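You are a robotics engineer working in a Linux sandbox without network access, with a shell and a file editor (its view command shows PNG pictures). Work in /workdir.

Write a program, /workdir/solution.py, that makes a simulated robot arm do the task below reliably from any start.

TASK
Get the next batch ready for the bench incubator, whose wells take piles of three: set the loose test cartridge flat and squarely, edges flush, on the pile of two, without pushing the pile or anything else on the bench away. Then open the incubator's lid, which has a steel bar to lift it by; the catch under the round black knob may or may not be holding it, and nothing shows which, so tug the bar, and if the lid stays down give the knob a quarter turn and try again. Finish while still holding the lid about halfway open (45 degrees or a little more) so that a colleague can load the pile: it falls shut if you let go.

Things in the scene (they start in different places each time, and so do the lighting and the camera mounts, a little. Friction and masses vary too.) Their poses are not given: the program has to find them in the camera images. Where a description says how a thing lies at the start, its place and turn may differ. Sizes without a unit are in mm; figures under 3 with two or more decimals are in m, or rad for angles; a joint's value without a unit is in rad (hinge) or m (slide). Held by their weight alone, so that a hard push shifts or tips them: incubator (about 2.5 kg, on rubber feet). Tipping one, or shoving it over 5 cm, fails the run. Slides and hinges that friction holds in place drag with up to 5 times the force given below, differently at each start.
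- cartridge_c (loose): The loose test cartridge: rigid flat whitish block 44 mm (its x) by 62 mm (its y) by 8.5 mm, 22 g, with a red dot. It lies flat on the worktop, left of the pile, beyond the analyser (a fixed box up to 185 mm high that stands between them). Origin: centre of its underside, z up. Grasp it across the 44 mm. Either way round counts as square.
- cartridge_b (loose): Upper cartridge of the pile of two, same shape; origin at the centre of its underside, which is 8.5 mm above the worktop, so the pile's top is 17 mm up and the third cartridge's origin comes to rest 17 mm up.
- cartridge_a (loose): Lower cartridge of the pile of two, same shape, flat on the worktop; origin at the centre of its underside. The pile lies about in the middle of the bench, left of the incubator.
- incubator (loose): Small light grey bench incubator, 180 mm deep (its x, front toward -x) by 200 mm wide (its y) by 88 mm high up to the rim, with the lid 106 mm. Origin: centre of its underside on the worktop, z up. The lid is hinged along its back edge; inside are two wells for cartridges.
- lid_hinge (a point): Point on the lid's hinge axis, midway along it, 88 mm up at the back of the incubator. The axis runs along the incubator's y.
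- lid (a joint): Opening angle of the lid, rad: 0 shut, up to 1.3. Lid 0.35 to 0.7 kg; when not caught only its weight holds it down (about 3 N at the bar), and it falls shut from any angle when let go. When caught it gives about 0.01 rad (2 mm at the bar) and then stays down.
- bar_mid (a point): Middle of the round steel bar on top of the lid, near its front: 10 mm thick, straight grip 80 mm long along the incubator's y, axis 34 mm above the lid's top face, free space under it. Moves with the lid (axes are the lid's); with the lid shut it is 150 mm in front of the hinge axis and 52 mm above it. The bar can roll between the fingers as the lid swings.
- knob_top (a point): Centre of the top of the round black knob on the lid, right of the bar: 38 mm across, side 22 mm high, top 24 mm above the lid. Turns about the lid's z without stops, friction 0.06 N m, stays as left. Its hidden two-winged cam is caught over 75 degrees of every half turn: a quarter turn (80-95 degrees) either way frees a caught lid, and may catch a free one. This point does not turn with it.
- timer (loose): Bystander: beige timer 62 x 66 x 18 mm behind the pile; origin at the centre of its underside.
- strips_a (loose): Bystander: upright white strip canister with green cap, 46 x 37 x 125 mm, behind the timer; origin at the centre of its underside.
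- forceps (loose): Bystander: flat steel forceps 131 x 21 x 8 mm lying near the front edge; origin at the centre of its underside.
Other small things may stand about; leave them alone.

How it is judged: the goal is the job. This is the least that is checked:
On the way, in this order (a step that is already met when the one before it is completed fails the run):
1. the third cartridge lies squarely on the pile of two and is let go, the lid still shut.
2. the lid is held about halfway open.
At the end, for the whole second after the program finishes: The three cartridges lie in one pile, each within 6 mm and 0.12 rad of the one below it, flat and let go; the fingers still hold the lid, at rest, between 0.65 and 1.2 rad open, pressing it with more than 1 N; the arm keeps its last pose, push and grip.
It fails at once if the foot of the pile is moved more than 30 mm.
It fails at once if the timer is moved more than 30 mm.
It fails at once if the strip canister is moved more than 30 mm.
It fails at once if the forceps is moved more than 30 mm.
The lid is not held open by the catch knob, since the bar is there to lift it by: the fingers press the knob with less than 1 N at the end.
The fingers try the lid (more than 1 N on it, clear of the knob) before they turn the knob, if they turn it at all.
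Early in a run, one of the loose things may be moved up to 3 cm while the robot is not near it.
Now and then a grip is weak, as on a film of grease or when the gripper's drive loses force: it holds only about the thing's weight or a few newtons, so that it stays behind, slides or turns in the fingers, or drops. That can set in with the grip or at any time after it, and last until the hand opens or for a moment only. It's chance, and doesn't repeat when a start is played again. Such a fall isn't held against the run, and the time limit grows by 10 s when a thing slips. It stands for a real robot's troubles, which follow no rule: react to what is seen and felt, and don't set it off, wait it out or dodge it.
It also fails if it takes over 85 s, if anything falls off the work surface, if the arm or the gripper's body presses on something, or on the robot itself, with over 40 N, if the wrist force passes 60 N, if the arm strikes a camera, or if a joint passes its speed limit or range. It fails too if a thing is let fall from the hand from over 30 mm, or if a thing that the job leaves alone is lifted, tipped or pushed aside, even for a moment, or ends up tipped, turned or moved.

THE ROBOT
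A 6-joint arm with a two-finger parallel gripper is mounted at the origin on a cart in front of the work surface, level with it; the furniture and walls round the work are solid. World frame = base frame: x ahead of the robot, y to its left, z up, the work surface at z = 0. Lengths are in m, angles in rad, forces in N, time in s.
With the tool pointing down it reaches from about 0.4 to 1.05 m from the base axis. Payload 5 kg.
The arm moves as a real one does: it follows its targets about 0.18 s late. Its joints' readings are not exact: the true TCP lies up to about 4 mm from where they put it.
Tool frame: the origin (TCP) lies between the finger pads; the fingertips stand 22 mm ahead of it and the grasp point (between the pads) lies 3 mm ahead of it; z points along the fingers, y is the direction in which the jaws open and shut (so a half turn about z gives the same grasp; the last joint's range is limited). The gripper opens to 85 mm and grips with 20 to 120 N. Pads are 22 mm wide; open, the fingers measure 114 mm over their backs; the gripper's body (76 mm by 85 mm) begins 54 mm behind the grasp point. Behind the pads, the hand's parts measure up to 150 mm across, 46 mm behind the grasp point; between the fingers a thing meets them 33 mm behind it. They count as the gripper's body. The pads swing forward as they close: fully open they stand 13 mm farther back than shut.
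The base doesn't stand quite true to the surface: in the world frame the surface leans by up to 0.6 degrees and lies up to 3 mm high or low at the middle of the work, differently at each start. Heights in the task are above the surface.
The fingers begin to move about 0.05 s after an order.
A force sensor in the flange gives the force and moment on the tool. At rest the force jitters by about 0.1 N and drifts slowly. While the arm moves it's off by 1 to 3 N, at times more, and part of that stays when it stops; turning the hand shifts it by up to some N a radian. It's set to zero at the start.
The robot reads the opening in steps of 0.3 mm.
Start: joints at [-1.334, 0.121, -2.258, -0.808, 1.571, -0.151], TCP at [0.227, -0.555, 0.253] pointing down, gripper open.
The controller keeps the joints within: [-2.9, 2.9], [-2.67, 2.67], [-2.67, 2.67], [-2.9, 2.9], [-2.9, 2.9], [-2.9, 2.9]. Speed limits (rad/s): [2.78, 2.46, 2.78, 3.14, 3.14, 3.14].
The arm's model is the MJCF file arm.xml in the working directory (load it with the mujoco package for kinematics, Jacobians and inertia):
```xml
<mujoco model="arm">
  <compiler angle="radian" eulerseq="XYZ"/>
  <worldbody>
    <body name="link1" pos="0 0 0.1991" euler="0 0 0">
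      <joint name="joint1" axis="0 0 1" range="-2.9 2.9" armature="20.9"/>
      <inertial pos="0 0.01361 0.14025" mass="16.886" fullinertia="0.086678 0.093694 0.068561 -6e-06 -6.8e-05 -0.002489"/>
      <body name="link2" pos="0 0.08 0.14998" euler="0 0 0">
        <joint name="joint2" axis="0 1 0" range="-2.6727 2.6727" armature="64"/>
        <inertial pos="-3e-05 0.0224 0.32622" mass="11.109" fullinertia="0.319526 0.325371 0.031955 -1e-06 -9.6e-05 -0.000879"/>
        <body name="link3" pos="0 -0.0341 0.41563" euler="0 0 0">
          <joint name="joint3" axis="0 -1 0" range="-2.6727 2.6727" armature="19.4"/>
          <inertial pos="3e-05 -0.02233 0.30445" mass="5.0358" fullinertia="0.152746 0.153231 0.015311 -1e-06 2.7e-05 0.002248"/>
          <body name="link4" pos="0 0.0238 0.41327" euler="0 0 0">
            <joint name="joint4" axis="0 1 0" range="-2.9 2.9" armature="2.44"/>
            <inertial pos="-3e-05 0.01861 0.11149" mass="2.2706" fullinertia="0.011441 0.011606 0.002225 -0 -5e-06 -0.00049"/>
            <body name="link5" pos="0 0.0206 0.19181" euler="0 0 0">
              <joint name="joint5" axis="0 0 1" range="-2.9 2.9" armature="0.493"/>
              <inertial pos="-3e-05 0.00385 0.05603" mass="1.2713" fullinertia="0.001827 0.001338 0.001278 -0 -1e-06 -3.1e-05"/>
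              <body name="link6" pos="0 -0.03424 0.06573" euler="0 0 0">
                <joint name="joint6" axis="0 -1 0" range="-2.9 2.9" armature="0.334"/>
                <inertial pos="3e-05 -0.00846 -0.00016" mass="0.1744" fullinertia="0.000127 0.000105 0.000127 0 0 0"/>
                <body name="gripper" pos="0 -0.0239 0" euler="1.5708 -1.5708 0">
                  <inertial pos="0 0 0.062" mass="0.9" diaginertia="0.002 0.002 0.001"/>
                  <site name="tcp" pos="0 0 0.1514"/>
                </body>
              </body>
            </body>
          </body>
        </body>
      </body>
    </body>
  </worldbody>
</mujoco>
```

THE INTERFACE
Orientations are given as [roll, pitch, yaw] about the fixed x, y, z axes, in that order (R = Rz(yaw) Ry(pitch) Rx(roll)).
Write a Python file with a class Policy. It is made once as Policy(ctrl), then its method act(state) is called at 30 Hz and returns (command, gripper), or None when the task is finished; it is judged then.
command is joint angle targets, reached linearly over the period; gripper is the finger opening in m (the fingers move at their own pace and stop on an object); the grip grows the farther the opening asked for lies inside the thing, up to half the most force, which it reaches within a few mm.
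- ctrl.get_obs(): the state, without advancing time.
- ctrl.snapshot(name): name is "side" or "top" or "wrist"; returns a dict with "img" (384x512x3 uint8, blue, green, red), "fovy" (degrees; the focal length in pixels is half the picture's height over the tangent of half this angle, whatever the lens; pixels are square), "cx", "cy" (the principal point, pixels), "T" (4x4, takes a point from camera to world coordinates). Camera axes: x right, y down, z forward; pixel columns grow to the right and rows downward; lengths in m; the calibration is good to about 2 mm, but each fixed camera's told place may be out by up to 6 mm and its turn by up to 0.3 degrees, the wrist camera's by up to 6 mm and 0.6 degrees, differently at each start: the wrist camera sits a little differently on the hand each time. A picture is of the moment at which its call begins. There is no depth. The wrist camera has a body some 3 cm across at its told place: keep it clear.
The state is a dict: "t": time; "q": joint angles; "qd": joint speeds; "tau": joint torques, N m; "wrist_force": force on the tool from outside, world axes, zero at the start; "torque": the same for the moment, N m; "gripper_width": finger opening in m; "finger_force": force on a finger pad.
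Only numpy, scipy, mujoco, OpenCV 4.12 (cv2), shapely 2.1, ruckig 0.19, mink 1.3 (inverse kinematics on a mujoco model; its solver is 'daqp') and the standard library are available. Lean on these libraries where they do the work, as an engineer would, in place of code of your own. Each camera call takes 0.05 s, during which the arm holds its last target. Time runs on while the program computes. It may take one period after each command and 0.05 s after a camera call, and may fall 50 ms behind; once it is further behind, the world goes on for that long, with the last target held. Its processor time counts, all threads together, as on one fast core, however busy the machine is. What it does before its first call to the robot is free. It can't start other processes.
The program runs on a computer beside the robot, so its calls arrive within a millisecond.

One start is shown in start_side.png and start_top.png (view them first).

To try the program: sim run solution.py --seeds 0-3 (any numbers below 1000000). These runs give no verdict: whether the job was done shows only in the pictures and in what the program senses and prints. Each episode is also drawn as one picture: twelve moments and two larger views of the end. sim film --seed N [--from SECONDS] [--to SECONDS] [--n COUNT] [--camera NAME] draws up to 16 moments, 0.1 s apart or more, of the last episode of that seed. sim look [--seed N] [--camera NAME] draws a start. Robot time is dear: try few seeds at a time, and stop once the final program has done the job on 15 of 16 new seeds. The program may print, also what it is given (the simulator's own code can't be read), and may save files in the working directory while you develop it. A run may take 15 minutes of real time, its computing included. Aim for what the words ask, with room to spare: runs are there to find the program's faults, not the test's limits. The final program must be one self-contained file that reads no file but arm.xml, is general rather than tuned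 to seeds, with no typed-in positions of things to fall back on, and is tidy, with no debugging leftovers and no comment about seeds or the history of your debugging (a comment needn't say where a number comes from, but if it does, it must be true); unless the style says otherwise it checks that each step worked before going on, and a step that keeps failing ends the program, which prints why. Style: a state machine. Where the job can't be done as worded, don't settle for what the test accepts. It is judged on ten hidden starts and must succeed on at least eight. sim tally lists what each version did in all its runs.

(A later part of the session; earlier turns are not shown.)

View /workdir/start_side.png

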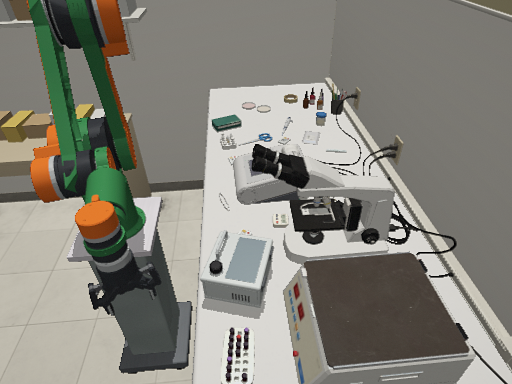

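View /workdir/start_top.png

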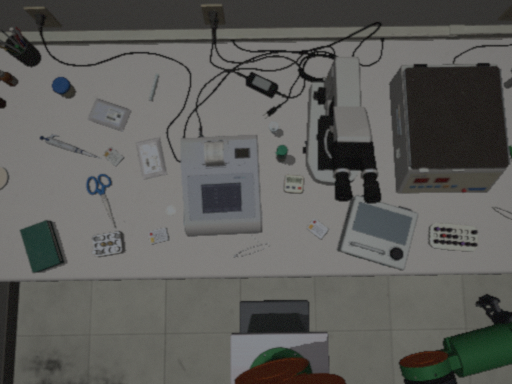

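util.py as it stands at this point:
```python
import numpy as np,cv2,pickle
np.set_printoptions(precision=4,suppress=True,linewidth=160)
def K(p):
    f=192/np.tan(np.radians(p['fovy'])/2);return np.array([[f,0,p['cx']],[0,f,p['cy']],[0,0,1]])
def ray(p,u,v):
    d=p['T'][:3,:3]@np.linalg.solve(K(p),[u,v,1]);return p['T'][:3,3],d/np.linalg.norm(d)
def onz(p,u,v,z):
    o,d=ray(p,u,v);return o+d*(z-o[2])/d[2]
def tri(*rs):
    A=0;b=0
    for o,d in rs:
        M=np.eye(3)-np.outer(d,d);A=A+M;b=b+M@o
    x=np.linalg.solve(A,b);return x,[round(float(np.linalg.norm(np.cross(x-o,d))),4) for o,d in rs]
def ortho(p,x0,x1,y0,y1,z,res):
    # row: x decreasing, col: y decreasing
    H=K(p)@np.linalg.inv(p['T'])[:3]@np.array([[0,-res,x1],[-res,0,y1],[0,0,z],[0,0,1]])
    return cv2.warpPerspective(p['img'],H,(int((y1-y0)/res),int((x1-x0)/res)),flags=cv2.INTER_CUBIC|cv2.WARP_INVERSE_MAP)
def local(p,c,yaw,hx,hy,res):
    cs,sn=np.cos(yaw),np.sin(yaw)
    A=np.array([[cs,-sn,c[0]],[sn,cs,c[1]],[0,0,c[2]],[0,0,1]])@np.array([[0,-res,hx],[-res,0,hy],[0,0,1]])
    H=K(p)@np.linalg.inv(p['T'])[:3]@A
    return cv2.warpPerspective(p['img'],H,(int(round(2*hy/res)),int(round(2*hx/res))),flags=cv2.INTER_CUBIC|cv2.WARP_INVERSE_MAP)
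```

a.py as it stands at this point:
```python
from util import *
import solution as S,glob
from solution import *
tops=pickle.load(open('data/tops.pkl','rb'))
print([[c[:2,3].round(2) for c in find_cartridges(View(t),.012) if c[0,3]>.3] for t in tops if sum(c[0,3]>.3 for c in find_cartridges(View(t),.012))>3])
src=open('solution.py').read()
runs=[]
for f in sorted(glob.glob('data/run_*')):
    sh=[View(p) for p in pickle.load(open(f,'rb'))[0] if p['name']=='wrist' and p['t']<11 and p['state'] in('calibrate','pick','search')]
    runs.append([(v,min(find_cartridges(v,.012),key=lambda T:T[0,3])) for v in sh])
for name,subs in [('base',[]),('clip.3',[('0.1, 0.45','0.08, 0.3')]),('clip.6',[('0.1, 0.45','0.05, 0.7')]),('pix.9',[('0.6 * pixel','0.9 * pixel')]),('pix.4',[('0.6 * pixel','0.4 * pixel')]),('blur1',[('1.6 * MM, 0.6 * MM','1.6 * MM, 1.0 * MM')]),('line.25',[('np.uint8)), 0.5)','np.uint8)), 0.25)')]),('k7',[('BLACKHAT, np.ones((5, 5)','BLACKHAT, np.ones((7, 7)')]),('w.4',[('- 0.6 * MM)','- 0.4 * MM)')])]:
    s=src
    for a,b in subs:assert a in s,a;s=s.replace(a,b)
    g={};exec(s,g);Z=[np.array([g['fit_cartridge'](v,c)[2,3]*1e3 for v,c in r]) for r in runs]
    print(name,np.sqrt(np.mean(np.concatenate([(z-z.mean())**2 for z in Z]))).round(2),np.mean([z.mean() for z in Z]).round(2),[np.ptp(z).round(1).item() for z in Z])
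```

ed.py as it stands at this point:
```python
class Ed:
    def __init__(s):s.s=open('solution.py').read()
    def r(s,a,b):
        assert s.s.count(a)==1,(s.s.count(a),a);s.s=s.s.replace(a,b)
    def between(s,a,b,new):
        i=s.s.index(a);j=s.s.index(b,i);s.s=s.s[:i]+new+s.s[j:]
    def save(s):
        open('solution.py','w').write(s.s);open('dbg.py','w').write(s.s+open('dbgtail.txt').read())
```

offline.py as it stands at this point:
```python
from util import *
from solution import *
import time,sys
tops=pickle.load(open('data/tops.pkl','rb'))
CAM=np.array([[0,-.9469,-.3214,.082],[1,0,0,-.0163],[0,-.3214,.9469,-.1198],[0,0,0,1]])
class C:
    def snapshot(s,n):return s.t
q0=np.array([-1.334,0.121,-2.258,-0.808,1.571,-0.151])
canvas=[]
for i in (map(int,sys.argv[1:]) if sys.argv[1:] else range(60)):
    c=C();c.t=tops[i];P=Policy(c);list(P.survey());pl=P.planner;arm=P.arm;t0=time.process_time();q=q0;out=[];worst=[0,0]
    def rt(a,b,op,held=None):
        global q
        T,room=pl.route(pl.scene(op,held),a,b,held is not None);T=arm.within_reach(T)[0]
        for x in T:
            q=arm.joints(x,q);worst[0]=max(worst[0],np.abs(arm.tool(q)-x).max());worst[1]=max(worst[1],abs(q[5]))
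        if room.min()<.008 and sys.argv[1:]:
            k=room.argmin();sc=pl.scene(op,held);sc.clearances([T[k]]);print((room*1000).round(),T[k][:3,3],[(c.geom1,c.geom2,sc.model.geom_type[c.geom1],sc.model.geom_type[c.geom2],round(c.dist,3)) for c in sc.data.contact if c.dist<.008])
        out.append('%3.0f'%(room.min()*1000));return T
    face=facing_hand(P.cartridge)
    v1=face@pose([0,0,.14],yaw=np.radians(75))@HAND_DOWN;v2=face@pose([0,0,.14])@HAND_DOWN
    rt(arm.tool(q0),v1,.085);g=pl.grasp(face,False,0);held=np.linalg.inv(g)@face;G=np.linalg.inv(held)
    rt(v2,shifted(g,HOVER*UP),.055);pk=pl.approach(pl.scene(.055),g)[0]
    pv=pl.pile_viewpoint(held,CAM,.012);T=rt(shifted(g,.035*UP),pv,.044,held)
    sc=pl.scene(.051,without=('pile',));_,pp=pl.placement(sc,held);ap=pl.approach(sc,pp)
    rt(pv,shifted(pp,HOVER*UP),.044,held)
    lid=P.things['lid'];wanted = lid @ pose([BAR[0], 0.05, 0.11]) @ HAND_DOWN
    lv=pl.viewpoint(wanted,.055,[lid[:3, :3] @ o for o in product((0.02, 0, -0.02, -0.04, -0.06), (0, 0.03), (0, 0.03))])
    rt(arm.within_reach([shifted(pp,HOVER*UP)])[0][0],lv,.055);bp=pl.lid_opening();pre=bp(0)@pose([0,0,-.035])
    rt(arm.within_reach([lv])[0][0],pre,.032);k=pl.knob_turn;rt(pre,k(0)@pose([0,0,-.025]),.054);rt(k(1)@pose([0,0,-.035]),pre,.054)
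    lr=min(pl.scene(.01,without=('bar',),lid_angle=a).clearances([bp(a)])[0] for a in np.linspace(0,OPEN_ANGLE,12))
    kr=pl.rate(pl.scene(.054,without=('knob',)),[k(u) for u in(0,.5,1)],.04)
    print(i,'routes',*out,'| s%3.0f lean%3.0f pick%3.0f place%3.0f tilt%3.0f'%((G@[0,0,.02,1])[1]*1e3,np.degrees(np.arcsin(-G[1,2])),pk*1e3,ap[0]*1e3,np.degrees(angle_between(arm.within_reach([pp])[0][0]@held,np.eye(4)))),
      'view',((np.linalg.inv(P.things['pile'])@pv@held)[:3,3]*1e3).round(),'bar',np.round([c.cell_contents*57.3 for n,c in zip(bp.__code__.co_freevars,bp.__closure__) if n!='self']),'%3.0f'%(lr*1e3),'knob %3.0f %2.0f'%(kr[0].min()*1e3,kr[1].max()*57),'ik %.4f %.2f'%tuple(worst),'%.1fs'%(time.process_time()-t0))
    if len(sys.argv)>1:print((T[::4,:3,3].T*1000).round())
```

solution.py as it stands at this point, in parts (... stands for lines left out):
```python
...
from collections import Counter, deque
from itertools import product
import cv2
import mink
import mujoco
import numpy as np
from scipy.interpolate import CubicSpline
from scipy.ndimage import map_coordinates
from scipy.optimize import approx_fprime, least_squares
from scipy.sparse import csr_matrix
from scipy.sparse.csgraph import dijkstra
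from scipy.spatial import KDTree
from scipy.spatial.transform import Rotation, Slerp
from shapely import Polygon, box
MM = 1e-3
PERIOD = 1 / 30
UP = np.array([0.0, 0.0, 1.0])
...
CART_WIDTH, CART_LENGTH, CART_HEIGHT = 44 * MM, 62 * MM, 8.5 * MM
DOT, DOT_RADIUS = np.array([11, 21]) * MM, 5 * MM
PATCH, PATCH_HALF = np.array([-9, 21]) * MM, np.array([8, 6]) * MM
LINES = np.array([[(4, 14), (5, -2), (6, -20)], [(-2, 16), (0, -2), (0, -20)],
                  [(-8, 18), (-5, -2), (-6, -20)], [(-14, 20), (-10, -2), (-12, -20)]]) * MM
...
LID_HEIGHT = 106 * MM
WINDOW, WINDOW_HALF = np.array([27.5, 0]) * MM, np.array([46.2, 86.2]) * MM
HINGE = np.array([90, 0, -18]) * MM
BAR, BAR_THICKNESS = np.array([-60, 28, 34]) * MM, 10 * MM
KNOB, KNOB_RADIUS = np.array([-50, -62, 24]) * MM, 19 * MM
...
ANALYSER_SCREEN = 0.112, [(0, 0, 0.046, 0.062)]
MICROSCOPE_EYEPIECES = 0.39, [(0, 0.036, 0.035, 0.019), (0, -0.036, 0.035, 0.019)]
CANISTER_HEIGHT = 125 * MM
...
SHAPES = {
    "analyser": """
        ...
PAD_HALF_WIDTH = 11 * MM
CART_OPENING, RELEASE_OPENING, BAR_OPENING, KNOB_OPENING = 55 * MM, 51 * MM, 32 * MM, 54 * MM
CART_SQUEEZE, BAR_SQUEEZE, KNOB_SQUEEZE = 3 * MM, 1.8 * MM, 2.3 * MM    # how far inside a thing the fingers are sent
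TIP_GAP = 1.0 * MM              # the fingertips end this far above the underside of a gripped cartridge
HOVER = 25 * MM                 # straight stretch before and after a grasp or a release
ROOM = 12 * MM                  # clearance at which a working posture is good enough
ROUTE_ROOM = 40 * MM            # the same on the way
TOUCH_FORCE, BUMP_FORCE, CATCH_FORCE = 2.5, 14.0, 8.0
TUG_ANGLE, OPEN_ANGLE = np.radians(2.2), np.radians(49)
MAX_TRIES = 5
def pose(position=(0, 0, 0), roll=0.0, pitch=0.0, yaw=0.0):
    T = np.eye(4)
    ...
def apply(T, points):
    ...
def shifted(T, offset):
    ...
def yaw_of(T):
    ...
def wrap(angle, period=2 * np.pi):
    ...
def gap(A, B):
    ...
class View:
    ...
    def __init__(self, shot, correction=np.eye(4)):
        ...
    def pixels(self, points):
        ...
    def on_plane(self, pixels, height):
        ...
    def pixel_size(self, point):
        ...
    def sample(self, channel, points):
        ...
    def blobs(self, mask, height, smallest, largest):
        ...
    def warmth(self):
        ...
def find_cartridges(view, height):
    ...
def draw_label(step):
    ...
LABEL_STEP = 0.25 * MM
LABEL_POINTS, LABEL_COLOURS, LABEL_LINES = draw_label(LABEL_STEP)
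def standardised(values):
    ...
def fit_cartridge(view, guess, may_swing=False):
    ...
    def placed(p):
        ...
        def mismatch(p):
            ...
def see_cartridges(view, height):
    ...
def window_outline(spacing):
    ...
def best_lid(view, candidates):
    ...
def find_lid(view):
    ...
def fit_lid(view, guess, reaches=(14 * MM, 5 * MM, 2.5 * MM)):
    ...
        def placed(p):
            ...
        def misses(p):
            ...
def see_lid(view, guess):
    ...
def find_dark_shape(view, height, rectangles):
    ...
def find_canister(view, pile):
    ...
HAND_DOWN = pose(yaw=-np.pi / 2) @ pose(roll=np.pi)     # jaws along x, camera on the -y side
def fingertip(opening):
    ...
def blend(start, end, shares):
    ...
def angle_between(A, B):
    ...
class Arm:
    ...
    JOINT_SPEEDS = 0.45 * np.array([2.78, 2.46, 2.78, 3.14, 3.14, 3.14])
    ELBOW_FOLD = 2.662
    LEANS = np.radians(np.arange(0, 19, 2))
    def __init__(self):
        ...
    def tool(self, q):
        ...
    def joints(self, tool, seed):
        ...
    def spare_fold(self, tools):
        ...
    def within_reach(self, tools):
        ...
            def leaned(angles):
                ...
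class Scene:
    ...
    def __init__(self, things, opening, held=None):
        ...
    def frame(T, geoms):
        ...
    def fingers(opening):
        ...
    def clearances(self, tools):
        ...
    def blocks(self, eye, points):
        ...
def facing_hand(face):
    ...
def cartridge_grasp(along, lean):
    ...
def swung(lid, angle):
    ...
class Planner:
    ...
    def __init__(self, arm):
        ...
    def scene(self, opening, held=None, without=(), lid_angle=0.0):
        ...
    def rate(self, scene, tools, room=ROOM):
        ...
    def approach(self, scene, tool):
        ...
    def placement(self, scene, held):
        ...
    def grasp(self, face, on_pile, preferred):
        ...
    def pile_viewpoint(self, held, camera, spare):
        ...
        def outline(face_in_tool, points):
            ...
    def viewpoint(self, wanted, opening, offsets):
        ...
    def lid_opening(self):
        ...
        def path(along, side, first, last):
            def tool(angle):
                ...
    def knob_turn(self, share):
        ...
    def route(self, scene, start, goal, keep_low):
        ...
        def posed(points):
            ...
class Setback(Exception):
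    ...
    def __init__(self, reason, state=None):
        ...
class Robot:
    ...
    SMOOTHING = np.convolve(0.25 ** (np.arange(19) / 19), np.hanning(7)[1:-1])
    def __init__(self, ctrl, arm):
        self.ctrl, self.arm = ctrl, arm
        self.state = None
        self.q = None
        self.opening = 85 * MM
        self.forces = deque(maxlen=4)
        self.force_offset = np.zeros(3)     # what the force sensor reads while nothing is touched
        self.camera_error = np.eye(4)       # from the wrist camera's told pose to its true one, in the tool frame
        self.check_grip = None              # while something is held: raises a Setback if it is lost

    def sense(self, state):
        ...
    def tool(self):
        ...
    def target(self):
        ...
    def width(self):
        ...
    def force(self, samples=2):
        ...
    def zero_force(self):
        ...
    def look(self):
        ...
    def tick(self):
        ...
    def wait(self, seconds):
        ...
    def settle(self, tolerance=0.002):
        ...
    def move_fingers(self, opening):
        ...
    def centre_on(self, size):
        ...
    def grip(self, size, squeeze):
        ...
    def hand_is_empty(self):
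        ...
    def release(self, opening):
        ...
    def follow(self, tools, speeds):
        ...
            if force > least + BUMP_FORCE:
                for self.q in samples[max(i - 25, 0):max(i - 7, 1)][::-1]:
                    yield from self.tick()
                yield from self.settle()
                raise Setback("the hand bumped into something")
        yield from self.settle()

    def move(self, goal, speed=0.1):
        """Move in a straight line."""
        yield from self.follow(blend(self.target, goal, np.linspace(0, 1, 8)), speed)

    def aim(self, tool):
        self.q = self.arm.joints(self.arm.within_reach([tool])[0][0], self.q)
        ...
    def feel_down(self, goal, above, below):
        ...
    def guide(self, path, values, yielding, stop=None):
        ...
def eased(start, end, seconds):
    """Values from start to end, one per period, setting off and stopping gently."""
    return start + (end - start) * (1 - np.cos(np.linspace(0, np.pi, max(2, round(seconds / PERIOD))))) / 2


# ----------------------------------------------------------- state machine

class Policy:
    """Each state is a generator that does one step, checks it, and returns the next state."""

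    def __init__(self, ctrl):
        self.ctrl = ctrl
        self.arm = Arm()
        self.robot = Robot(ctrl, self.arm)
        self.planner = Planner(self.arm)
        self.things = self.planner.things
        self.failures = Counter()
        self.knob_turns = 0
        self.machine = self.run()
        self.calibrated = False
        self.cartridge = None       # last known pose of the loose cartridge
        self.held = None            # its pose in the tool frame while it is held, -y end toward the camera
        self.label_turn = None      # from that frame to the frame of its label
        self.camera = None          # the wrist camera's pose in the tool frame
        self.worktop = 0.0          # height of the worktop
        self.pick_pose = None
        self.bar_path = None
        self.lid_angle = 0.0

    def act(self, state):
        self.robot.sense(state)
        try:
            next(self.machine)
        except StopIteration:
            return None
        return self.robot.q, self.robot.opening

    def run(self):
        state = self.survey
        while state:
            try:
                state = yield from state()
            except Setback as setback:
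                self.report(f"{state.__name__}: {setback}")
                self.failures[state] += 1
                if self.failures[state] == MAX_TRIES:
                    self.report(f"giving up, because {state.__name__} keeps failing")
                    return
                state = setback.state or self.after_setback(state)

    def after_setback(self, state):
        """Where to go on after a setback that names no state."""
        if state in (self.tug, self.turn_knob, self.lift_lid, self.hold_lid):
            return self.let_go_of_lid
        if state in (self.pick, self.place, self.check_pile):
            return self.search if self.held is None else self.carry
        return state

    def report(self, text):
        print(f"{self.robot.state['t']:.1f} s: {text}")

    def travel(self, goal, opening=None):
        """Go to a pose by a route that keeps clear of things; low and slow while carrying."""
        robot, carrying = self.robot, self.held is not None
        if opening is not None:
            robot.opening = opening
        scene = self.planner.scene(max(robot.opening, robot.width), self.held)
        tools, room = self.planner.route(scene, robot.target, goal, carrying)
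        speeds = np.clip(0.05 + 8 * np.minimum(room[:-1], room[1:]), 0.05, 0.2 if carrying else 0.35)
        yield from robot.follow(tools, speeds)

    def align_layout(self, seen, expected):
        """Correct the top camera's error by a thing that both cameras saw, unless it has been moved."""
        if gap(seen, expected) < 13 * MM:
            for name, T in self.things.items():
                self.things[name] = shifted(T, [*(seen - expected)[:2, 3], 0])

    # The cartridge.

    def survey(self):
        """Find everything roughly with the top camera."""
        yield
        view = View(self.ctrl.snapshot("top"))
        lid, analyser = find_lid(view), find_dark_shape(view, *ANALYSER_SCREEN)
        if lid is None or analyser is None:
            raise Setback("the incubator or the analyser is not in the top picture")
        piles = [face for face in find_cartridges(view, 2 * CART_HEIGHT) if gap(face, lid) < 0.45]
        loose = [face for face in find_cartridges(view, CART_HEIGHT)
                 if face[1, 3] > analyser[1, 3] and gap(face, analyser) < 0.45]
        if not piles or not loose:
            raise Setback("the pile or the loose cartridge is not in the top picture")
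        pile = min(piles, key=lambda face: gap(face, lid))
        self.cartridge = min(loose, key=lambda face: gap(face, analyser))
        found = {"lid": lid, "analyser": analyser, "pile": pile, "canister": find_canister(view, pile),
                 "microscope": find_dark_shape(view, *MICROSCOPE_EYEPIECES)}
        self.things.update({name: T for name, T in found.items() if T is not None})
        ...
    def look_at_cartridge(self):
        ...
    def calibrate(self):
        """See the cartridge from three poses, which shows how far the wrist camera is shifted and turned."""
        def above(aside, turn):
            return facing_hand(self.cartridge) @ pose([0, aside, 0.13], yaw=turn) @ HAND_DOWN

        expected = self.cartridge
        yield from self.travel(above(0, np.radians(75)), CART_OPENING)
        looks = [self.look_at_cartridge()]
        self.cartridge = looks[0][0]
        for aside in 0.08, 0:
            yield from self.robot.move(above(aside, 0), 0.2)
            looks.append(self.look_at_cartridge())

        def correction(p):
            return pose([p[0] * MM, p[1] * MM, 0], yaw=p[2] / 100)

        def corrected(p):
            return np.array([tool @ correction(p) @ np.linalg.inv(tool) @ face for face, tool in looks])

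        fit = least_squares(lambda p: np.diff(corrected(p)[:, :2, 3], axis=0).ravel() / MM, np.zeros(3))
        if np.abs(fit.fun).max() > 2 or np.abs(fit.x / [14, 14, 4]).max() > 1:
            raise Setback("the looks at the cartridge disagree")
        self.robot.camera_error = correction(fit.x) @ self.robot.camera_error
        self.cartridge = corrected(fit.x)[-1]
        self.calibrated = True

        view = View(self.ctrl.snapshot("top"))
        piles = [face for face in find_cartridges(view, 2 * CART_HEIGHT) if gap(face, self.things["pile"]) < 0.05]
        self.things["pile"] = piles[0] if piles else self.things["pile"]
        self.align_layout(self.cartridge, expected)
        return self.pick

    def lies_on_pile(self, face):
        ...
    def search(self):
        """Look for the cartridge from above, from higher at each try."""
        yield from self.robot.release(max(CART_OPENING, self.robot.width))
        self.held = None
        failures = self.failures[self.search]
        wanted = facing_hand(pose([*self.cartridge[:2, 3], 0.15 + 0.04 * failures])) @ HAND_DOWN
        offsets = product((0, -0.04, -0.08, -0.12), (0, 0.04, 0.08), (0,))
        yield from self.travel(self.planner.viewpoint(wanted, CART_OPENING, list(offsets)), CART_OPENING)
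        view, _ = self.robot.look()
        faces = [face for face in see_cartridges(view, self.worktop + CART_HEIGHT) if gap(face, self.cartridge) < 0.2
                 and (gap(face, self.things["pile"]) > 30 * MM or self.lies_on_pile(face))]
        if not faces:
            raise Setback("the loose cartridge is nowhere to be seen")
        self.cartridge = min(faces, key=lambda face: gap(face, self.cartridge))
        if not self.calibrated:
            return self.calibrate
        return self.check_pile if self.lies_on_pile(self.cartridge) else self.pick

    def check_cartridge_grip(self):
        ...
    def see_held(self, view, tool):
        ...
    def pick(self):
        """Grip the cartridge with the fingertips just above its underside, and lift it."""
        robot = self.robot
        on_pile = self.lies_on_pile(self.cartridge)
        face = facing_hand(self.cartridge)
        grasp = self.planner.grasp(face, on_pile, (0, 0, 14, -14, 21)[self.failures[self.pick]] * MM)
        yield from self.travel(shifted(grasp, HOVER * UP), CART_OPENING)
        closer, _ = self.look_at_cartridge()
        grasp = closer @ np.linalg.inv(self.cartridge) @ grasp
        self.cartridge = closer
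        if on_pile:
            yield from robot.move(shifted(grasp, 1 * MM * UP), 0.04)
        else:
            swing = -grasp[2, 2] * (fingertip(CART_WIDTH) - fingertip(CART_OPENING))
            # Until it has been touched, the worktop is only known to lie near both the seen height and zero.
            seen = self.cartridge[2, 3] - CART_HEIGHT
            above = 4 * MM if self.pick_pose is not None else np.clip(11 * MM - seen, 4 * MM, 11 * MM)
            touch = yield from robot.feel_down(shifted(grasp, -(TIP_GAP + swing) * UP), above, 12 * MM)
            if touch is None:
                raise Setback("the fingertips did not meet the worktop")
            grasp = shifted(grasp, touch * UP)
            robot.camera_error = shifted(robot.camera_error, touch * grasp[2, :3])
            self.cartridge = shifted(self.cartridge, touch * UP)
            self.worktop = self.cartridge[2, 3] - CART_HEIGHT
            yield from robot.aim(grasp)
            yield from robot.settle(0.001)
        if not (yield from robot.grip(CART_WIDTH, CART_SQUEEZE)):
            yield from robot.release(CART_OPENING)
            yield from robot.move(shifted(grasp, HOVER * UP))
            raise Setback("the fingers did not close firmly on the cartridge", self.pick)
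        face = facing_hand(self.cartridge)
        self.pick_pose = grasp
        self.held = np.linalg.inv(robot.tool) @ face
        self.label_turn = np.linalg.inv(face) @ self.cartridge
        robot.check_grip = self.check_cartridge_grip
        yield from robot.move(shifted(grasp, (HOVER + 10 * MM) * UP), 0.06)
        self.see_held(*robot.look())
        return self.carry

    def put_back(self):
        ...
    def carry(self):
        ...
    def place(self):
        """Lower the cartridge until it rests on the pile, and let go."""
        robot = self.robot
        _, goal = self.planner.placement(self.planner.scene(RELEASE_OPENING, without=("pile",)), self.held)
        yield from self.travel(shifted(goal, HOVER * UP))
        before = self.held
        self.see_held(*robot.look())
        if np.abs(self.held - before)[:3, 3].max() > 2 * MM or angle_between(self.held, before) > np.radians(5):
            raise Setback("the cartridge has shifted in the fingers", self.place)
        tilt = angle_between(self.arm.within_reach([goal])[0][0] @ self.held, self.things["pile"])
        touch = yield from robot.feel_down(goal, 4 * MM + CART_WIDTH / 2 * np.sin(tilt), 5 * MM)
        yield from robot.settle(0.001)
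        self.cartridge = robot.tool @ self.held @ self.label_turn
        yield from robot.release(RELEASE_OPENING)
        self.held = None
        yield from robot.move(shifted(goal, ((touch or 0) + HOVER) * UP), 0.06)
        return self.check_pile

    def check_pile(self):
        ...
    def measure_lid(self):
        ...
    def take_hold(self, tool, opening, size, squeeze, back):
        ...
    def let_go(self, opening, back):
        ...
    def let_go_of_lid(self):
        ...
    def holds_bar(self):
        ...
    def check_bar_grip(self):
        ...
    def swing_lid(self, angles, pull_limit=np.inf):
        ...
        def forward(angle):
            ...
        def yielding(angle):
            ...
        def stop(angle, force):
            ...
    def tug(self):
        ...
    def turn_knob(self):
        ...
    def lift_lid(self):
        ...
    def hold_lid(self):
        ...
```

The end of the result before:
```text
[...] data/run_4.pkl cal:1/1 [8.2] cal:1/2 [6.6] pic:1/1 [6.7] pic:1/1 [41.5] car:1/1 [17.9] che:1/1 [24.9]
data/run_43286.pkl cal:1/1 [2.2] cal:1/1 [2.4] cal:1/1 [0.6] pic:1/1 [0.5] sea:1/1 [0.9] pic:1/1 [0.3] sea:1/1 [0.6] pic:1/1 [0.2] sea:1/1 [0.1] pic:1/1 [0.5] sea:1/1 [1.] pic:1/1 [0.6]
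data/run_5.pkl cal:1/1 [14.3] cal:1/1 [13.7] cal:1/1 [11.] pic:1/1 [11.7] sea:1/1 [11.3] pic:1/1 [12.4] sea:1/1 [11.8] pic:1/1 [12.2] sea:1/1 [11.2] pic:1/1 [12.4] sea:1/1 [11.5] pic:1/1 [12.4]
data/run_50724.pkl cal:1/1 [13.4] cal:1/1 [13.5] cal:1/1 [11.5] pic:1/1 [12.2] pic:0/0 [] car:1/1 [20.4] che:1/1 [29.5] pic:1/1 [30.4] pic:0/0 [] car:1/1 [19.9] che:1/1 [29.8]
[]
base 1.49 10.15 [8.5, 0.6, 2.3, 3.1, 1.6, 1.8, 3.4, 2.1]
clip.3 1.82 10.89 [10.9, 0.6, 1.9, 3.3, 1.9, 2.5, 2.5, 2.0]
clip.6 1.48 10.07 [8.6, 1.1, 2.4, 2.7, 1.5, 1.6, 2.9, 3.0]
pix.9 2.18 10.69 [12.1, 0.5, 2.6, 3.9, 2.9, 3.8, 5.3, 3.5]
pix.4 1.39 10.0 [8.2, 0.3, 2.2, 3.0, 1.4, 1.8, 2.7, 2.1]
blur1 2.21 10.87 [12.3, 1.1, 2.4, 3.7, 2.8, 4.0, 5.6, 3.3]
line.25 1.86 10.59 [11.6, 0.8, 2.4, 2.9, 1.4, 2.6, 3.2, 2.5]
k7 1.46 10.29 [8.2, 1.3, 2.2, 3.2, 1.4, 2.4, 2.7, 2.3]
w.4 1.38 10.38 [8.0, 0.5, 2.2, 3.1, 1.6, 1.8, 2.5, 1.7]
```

```bash
cd /workdir; python3 - <<'E'
from ed import Ed
e=Ed()
e.r("0.6 * pixel","0.4 * pixel");e.r("- 0.6 * MM)","- 0.45 * MM)")
e.r('''        def correction(p):
''','''        # The label's size gives a less certain distance than its direction does: put all three at one height.
        height = np.median([face[2, 3] for face, _ in looks])
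        for face, tool in looks:
            ray = face[:3, 3] - (tool @ self.camera)[:3, 3]
            face[:3, 3] += ray * (height - face[2, 3]) / ray[2]

        def correction(p):
''')
e.r("4 * MM + CART_WIDTH / 2 * np.sin(tilt), 5 * MM)","6 * MM + CART_WIDTH / 2 * np.sin(tilt), 8 * MM)")
e.save()
E
sim run dbg.py --seeds 16,51,57,21
```

```text
seed 16: ran (42.48 s, 1.8 s of it while the program computed)
  peaks (forces smoothed over 0.04 s; joint_speed as a share of its limit): {'wrist_N': 17.6, 'joint_speed': 0.47}
  printed:
    touch -4.1
    pick err [3.2 0.2 3.9] 0.44 worktop 1.7 lid [ 487.1 -222.8  106. ] pile [435.   68.4  17. ]
    held [21.3 -0.3 23. ] [  0.1 -14.7  -0.5]
    held [21.2 -0.3 23.2] [  0.1 -14.7  -0.4]
    touch 2.1
    27.0 s: the cartridge lies 0.9 mm and 0.014 rad off the pile
    measure_lid err [3.2 0.2 3.9] 0.44 worktop 1.7 lid [ 493.3 -218.3  110.1] pile [438.1  75.7  27.9]
    shift [-1.1  0.3 -0. ]
    pull max 4.6 last 4.4 n 56
    pull max 7.5 last 5.0 n 120
    41.2 s: holding the lid 49 degrees open
    data/run_4991.pkl, survey 0.0, calibrate 0.0, pick 8.6, carry 16.6, place 20.6, check_pile 26.8, measure_lid 27.0, tug 29.2, lift_lid 35.8, hold_lid 40.7
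seed 51: ran (40.81 s, 1.81 s of it while the program computed)
  peaks (forces smoothed over 0.04 s; joint_speed as a share of its limit): {'wrist_N': 11.01, 'joint_speed': 0.45}
  printed:
    touch 11.6
    14.2 s: pick: the fingers did not close firmly on the cartridge
    touch 0.4
    20.5 s: pick: the fingers did not close firmly on the cartridge
    touch -0.7
    26.9 s: pick: the fingers did not close firmly on the cartridge
    touch -0.6
    33.2 s: pick: the fingers did not close firmly on the cartridge
    touch 0.7
    39.5 s: pick: the fingers did not close firmly on the cartridge
    39.5 s: giving up, because pick keeps failing
    data/run_13069.pkl, survey 0.0, calibrate 0.0, pick 8.3, pick 14.2, pick 20.5, pick 26.9, pick 33.2
seed 57: ran (42.73 s, 1.88 s of it while the program computed)
  peaks (forces smoothed over 0.04 s; joint_speed as a share of its limit): {'wrist_N': 12.22, 'joint_speed': 0.45}
  printed:
    touch -3.3
    pick err [-3.2 -0.1  3.1] 0.23 worktop 1.5 lid [ 524.9 -234.1  106. ] pile [436.2  70.5  17. ]
    held [21.3  0.1 22.8] [  0.1 -14.4  -0.6]
    held [21.3  0.1 22.7] [  0.1 -14.4  -0.7]
    touch 1.8
    27.1 s: the cartridge lies 0.8 mm and 0.012 rad off the pile
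    measure_lid err [-3.2 -0.1  3.1] 0.23 worktop 1.5 lid [ 531.9 -211.4  107.9] pile [434.7  69.9  24.8]
    shift [-1.4  0.3 -0. ]
    pull max 5.1 last 4.8 n 56
    pull max 7.7 last 5.9 n 120
    41.4 s: holding the lid 49 degrees open
    data/run_29995.pkl, survey 0.0, calibrate 0.0, pick 8.4, carry 16.5, place 20.3, check_pile 27.0, measure_lid 27.1, tug 29.5, lift_lid 36.0, hold_lid 40.9
seed 21: ran (57.91 s, 1.89 s of it while the program computed)
  peaks (forces smoothed over 0.04 s; joint_speed as a share of its limit): {'wrist_N': 15.64, 'joint_speed': 0.45}
  printed:
    touch -1.0
    pick err [-1.4 -1.5  1. ] 0.6 worktop 2.1 lid [ 504.6 -248.4  106. ] pile [ 609.6 -117.4   17. ]
    held [-12.9  -0.6  12.1] [ -0. -10.  -0.]
    held [-13.2  -0.6  12.5] [ -0. -10.  -0.]
    touch 3.0
    27.2 s: the cartridge lies 0.4 mm and 0.008 rad off the pile
    measure_lid err [-1.4 -1.5  1. ] 0.6 worktop 2.1 lid [ 530.9 -251.8  109.8] pile [ 611.8 -114.4   28.4]
    shift [-1.2  0.8 -0. ]
    pull max 8.3 last 8.3 n 33
    35.2 s: the catch holds the lid
    shift [-0.7  1.5 -0. ]
    shift [ 0.8 -0.5  0. ]
    pull max 4.3 last 4.3 n 56
    pull max 6.0 last 4.2 n 120
    56.6 s: holding the lid 49 degrees open
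    data/run_52460.pkl, survey 0.0, calibrate 0.0, pick 8.2, carry 16.1, place 20.8, check_pile 27.0, measure_lid 27.2, tug 29.5, turn_knob 36.7, tug 44.6, lift_lid 51.2, hold_lid 56.1
seed 16 drawn, picture: /workdir/pics/film_16_16.png
seed 21 drawn, picture: /workdir/pics/film_16_21.png
seed 51 drawn, picture: /workdir/pics/film_16_51.png
seed 57 drawn, picture: /workdir/pics/film_16_57.png
4 run
```

```bash
cd /workdir; cat > a.py <<'E'
from util import *
from solution import *
import sys
for r in sys.argv[1:]:
  shots,log,things=pickle.load(open('data/run_%s.pkl'%r,'rb'));print(r)
  for p in [p for p in shots if p['name']=='wrist'][:6]:
    H=p['H'];v=View(p);f=min(see_cartridges(v,.005)+see_cartridges(v,.04),key=lambda T:T[0,3]);fc=H@p['err']@np.linalg.inv(H)@f
    print(p['state'],'raw',(f[:3,3]*1e3).round(1),round(57.3*yaw_of(f),1),'in tool',((np.linalg.inv(H)@fc)[:3,3]*1e3).round(1),'err',(p['err'][:3,3]*1e3).round(1),round(57.3*yaw_of(p['err']),2),'tool z',H[:3,2].round(2))
  p=[p for p in shots if p['name']=='wrist'][1];g=p['img'].mean(2);print([np.flatnonzero(np.diff((g[r]<45)*1)) for r in(245,255,265)])
E
python3 a.py 13069 29995; python3 plot.py 13069 8 21
```

View /workdir/m2.png

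View /workdir/m.png

```text
13069
calibrate raw [415.9 353.4   1.5] 29.9 in tool [  3.4  -1.  137.5] err [0. 0. 0.] 0.0 tool z [ 0.  0. -1.]
calibrate raw [433.7 351.7   0.7] 30.1 in tool [ 90.2 -14.3 131. ] err [0. 0. 0.] 0.0 tool z [ 0.  0. -1.]
calibrate raw [433.3 351.    1.5] 30.1 in tool [ 11.9 -13.8 130. ] err [0. 0. 0.] 0.0 tool z [-0.  0. -1.]
pick raw [432.9 349.9   0.3] 30.2 in tool [12.5  1.3 47.9] err [ 4.1 13.9  0. ] 0.5 tool z [ 0.17 -0.3  -0.94]
pick raw [433.2 350.4   0.2] 29.2 in tool [12.3 -0.5 47.1] err [  8.   13.9 -10.9] 0.5 tool z [ 0.17 -0.3  -0.94]
pick raw [433.3 350.5   0.9] 28.8 in tool [12.4 -0.  46.4] err [  8.2  13.9 -11.3] 0.5 tool z [ 0.16 -0.3  -0.94]
[array([207, 234, 335, 368]), array([204, 234, 334, 375]), array([136, 139, 200, 234, 330, 382])]
29995
calibrate raw [548.4 381.9  15.1] 10.0 in tool [ -0.6  -4.1 124.1] err [0. 0. 0.] 0.0 tool z [ 0.  0. -1.]
calibrate raw [546.8 380.3  12.8] 10.1 in tool [ 81.    1.9 132.3] err [0. 0. 0.] 0.0 tool z [-0. -0. -1.]
calibrate raw [546.7 379.8  15.2] 10.1 in tool [  3.1   2.  129.8] err [0. 0. 0.] 0.0 tool z [-0.  0. -1.]
pick raw [545.8 381.4  14. ] 10.3 in tool [ 9.7  1.2 49.3] err [-2.1 -0.1  0. ] 0.23 tool z [ 0.06 -0.34 -0.94]
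pick raw [545.5 381.1  48.5] 10.2 in tool [21.5  0.2 23.4] err [-3.2 -0.1  3.1] 0.23 tool z [ 0.06 -0.34 -0.94]
carry raw [436.9  67.6  20.8] 28.9 in tool [ 34.4 -61.3  84.2] err [-3.2 -0.1  3.1] 0.23 tool z [-0.21 -0.29 -0.93]
[array([211, 227, 228, 235, 343, 358, 361, 365, 367, 370]), array([ 15,  16, 205, 218, 219, 222, 224, 226, 227, 236, 341, 364, 365, 367, 369, 381, 458, 470]), array([118, 120, 121, 122, 135, 142, 202, 217, 219, 224, 225, 236, 341, 376, 377, 389, 454, 483])]
```

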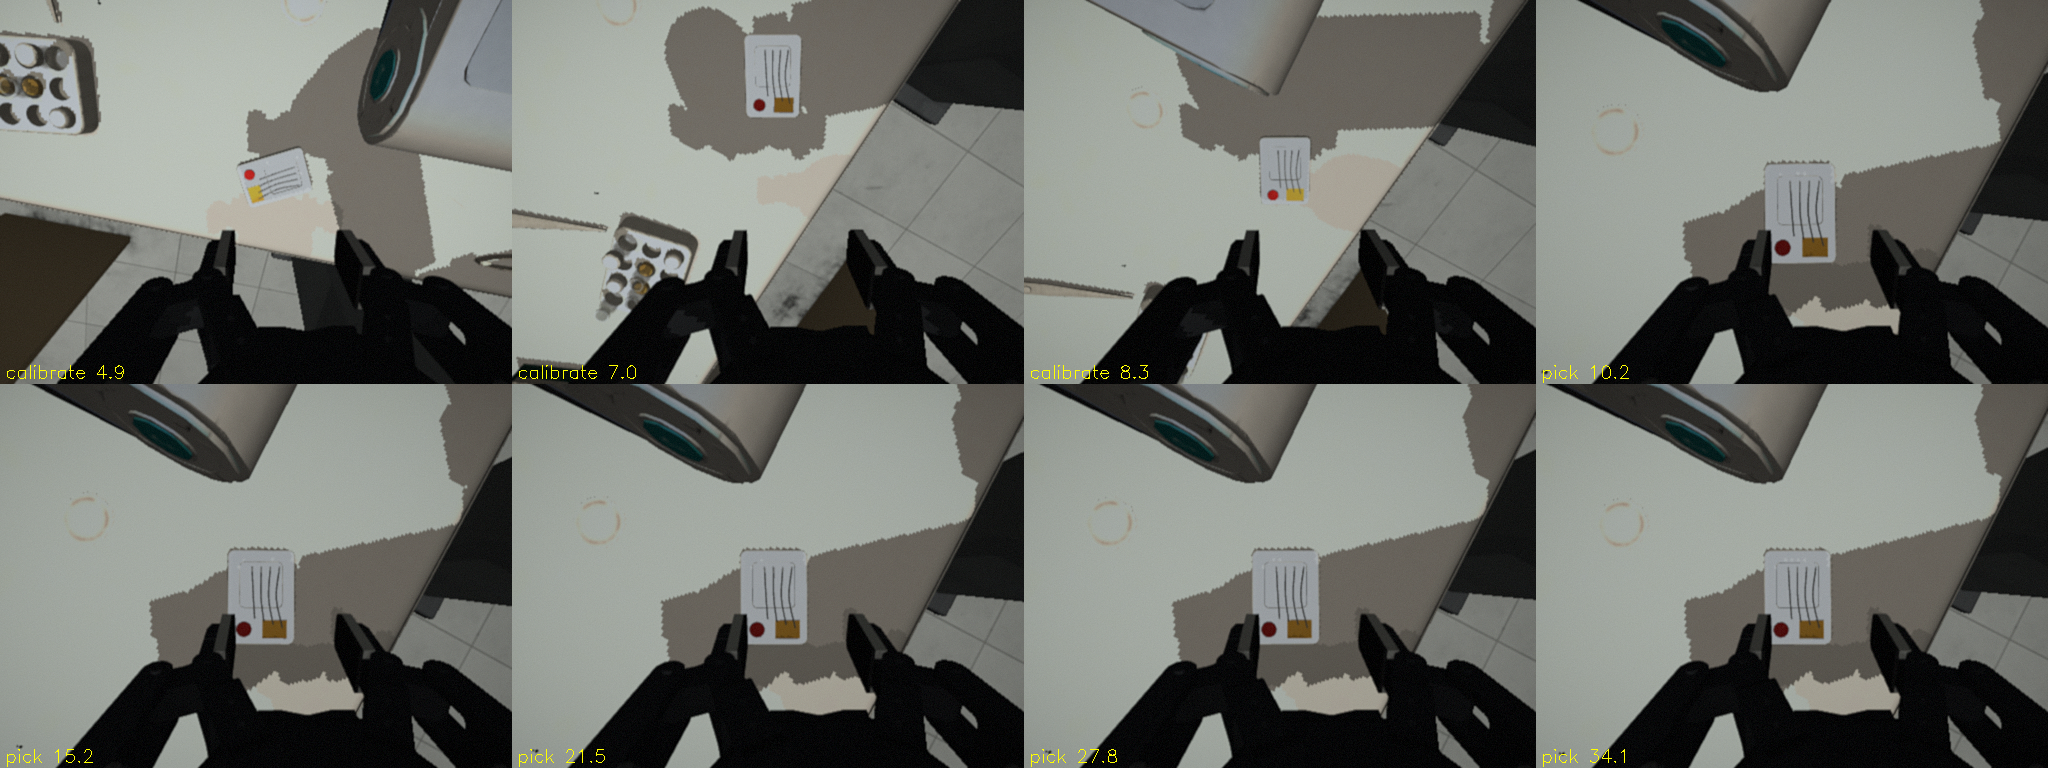

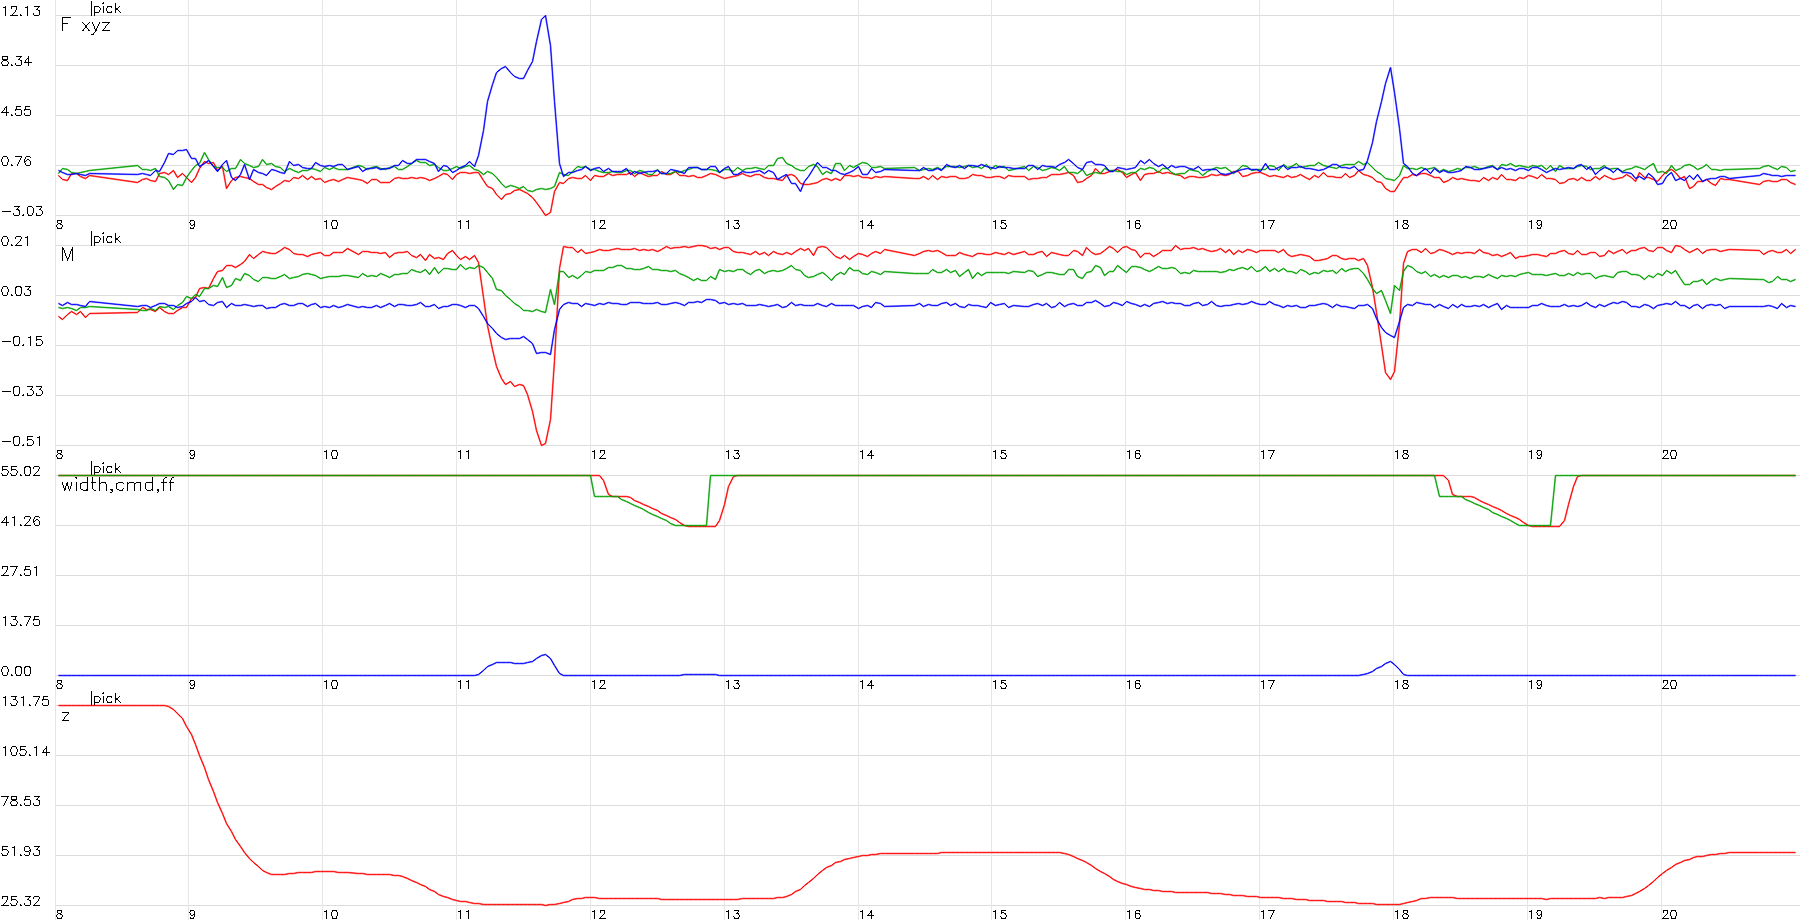

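```bash
cd /workdir; python3 - <<'E'
from ed import Ed
e=Ed()
e.between("    def align_layout","    # The cartridge.",'''    def align_layout(self, seen, expected):
        """Correct the top camera's error by a thing that both cameras saw, unless that has been moved since."""
        change = (seen - expected)[:3, 3] * [1, 1, 0]
        if np.linalg.norm(self.top_error + change) < 13 * MM:
            self.top_error += change
            for name, T in self.things.items():
                self.things[name] = shifted(T, change)

    def refresh_layout(self):
        """Catch up with things that have been moved, provided the arm is not in the top camera's way."""
        if gap(self.robot.tool, self.things["pile"]) < 0.25:
            return
        view = View(self.ctrl.snapshot("top"), pose(self.top_error))
        found = [("lid", find_lid(view)), ("canister", find_canister(view, self.things["pile"])),
                 *(("pile", face) for face in find_cartridges(view, 2 * CART_HEIGHT))]
        for name, T in found:
            if T is not None and name in self.things and 5 * MM < gap(T, self.things[name]) < 60 * MM:
                self.things[name] = T

''')
e.r("        self.calibrated = False\n","        self.calibrated = False\n        self.top_error = np.zeros(3)    # what must be added to positions from the top camera\n")
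e.between('''        """See the cartridge from three poses''',"        # The label's size",'''        """See the cartridge from three poses, which shows how far the wrist camera is shifted and turned.

        The first and last look are with the hand at the same turn, so they disagree if the cartridge was moved.
        """
        def above(aside, turn):
            return facing_hand(expected) @ pose([0, aside, 0.13], yaw=turn) @ HAND_DOWN

        expected = self.cartridge
        looks = []
        for go, aside, turn in (self.travel, 0.07, 0), (self.robot.move, 0, np.radians(65)), (self.robot.move, 0, 0):
            yield from go(above(aside, turn))
            looks.append(self.look_at_cartridge())
        self.cartridge = looks[-1][0]

''')
e.r("    def move(self, goal, speed=0.1):","    def move(self, goal, speed=0.12):")
e.r("np.abs(fit.fun).max() > 2 or np.abs(fit.x / [14, 14, 4]).max() > 1","np.abs(fit.fun).max() > 1.2 or np.abs(fit.x / [11, 11, 2.8]).max() > 1")
e.between("        self.calibrated = True\n","        return self.pick\n",'''        self.calibrated = True
        if not self.failures:
            self.align_layout(self.cartridge, expected)
''')
e.r('''        robot = self.robot
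        on_pile =''','''        robot = self.robot
        self.refresh_layout()
        on_pile =''')
e.r('''        self.see_held(*robot.look())
        return self.carry''','''        self.see_held(*robot.look())
        self.refresh_layout()
        return self.carry''')
e.r("        self.cartridge = closer\n        if on_pile:\n","        self.cartridge = closer\n        touch = 0.0\n        if on_pile:\n")
e.r('''            robot.camera_error = shifted(robot.camera_error, touch * grasp[2, :3])
            self.cartridge = shifted(self.cartridge, touch * UP)
            self.worktop = self.cartridge[2, 3] - CART_HEIGHT
''','')
e.r('''        face = facing_hand(self.cartridge)
        self.pick_pose''','''        robot.camera_error = shifted(robot.camera_error, touch * grasp[2, :3])
        self.cartridge = shifted(self.cartridge, touch * UP)
        face = facing_hand(self.cartridge)
        self.pick_pose''')
e.r("        self.worktop = 0.0          # height of the worktop\n","")
e.r("see_cartridges(view, self.worktop + CART_HEIGHT)","see_cartridges(view, 2 * CART_HEIGHT)")
e.r("        self.opening = 85 * MM\n","        self.opening = CART_OPENING\n")
e.r('''            yield from robot.release(CART_OPENING)
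            yield from robot.move(shifted(grasp, HOVER * UP))
            raise Setback("the fingers did not close firmly on the cartridge", self.pick)''','''            badly_aimed = robot.hand_is_empty() and self.pick_pose is None
            yield from robot.release(CART_OPENING)
            yield from robot.move(shifted(grasp, HOVER * UP))
            raise Setback("the fingers did not close firmly on the cartridge",
                          self.calibrate if badly_aimed else self.pick)''')
s=open('dbgtail.txt').read().replace("'worktop %.1f'%(s.worktop*1e3)","'top',(s.top_error*1e3).round(1)");open('dbgtail.txt','w').write(s)
e.save()
s=open('offline.py').read().replace("v1=face@pose([0,0,.14],yaw=np.radians(75))@HAND_DOWN;v2=face@pose([0,0,.14])@HAND_DOWN","v1=face@pose([0,.07,.13])@HAND_DOWN;v2=face@pose([0,0,.13])@HAND_DOWN;out.append('%3.0f'%(1e3*pl.scene(.055).clearances(blend(v2,v2@pose(yaw=-1.13),[0,.3,.6,1])).min()))");open('offline.py','w').write(s)
E
python3 offline.py > off.txt;  awk '{m=99;for(i=3;i<=5;i++)if($i<m)m=$i; if(m<25)print}' off.txt | cut -c1-170; sim run dbg.py --seeds 51,100,101,102
```

```text
30 routes  27  40  18  18  25  30  18  16  21 | s  7 lean 10 pick 12 place 12 tilt  0 view [-80.  40.  50.] bar [ 0.  0. 10.  0.]  10 knob  12  0 ik 0.0000 2.11 1.9s
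40 routes  36  40  15   6  23  28  14  16  21 | s 14 lean 10 pick 12 place 12 tilt  0 view [-39.  40.  80.] bar [ 0.  0.  0. 30.]   9 knob  12  0 ik 0.0000 2.18 1.4s
42 routes  40  40  17  20  25  29  13  16  21 | s  7 lean  0 pick 12 place 12 tilt  0 view [-79.  60.  49.] bar [ 0.  0.  0. 40.]   9 knob  12  0 ik 0.0000 2.18 1.3s
47 routes  40  40  14  17  25  30  16  16  21 | s 21 lean 20 pick 12 place 12 tilt  0 view [-79.  40.  50.] bar [ 0.  0.  0. 20.]   8 knob  12  0 ik 0.0000 2.31 1.4s
seed 51: ran (42.05 s, 1.95 s of it while the program computed)
  peaks (forces smoothed over 0.04 s; joint_speed as a share of its limit): {'wrist_N': 12.89, 'joint_speed': 0.45}
  printed:
    touch 5.1
    pick err [ 0.8  2.  -4.8] 0.46 top [0. 0. 0.] lid [ 473.7 -253.7  106. ] pile [ 611.9 -129.4   17. ]
    held [21.5  0.5 21.7] [  0.3 -12.1  -1.1]
    held [21.4  0.5 21.8] [  0.3 -12.1  -1.2]
    touch 6.2
    26.9 s: the cartridge lies 0.7 mm and 0.023 rad off the pile
    measure_lid err [ 0.8  2.  -4.8] 0.46 top [ 4.8 -3.2  0. ] lid [ 478.  -262.9  109.6] pile [ 617.2 -132.2   26.5]
    shift [-0.7  0.2 -0. ]
    pull max 6.2 last 5.7 n 56
    pull max 6.9 last 4.1 n 120
    40.8 s: holding the lid 49 degrees open
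    data/run_5045.pkl, survey 0.0, calibrate 0.0, pick 8.6, carry 16.2, place 20.7, check_pile 26.8, measure_lid 26.9, tug 29.1, lift_lid 35.3, hold_lid 40.2
seed 100: ran (58.38 s, 1.78 s of it while the program computed)
  peaks (forces smoothed over 0.04 s; joint_speed as a share of its limit): {'wrist_N': 22.43, 'joint_speed': 0.44}
  printed:
    touch -0.6
    pick err [ 4.7 -0.3  0.6] 0.22 top [0. 0. 0.] lid [ 483.8 -269.9  106. ] pile [573.5 -55.6  17. ]
    held [-0.2 -0.3 12.9] [-0.   0.   0.2]
    held [ 0.4 -0.4 12.5] [-0.   0.   0.2]
    touch 1.6
    28.0 s: the cartridge lies 0.3 mm and 0.008 rad off the pile
    measure_lid err [ 4.7 -0.3  0.6] 0.22 top [ 4.4 11.4  0. ] lid [ 491.5 -263.5  107. ] pile [578.2 -44.1  26.3]
    shift [-0.9  0.6 -0. ]
    pull max 8.7 last 8.7 n 30
    35.7 s: the catch holds the lid
    shift [-0.7  1.6 -0. ]
    shift [ 0.6 -0.4  0. ]
    pull max 4.0 last 3.5 n 56
    pull max 5.6 last 3.7 n 120
    57.1 s: holding the lid 49 degrees open
    data/run_59521.pkl, survey 0.0, calibrate 0.0, pick 8.7, carry 16.8, place 21.7, check_pile 27.8, measure_lid 28.0, tug 30.1, turn_knob 37.2, tug 45.0, lift_lid 51.6, hold_lid 56.6
seed 101: ran (42.52 s, 1.85 s of it while the program computed)
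  peaks (forces smoothed over 0.04 s; joint_speed as a share of its limit): {'wrist_N': 25.77, 'joint_speed': 0.44}
  printed:
    touch -0.9
    pick err [ 3.8 -1.   0.9] 0.87 top [0. 0. 0.] lid [ 485.  -245.9  106. ] pile [477.  -69.5  17. ]
    held [ 1.1  0.1 14.6] [ -0. -10.   0.]
    held [ 1.1  0.1 14.6] [ -0. -10.   0.]
    touch 0.5
    27.7 s: the cartridge lies 0.5 mm and 0.006 rad off the pile
    measure_lid err [ 3.8 -1.   0.9] 0.87 top [0.3 1.6 0. ] lid [ 486.8 -250.8  107.1] pile [477.7 -68.1  24.2]
    shift [-1.4  0.4  0. ]
    pull max 5.4 last 5.1 n 56
    pull max 7.8 last 5.8 n 120
    41.2 s: holding the lid 49 degrees open
    data/run_28802.pkl, survey 0.0, calibrate 0.0, pick 8.7, carry 17.2, place 21.2, check_pile 27.5, measure_lid 27.7, tug 29.6, lift_lid 35.8, hold_lid 40.7
seed 102: ran (40.69 s, 1.46 s of it while the program computed)
  peaks (forces smoothed over 0.04 s; joint_speed as a share of its limit): {'wrist_N': 20.02, 'joint_speed': 0.45}
  printed:
    touch 6.3
    pick err [-0.9 -0.3 -6.3] 0.82 top [0. 0. 0.] lid [ 500.5 -329.5  106. ] pile [ 441.2 -127.4   17. ]
    held [-0.1 -0.5 13. ] [-0.  -0.   0.3]
    held [ 0.4 -0.5 12.4] [-0.  -0.   0.3]
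    touch 1.5
    26.0 s: the cartridge lies 0.6 mm and 0.004 rad off the pile
    measure_lid err [-0.9 -0.3 -6.3] 0.82 top [-4.8 -2.7  0. ] lid [ 499.6 -334.1  103.8] pile [ 436.7 -130.5   25. ]
    shift [-0.9  0.4 -0. ]
    pull max 5.1 last 5.0 n 56
    pull max 7.2 last 4.6 n 120
    39.4 s: holding the lid 49 degrees open
    data/run_57905.pkl, survey 0.0, calibrate 0.0, pick 8.8, carry 15.8, place 19.8, check_pile 25.8, measure_lid 26.0, tug 27.9, lift_lid 34.0, hold_lid 38.9
seed 51 drawn, picture: /workdir/pics/film_20_51.png
seed 100 drawn, picture: /workdir/pics/film_20_100.png
seed 101 drawn, picture: /workdir/pics/film_20_101.png
seed 102 drawn, picture: /workdir/pics/film_20_102.png
4 run
```

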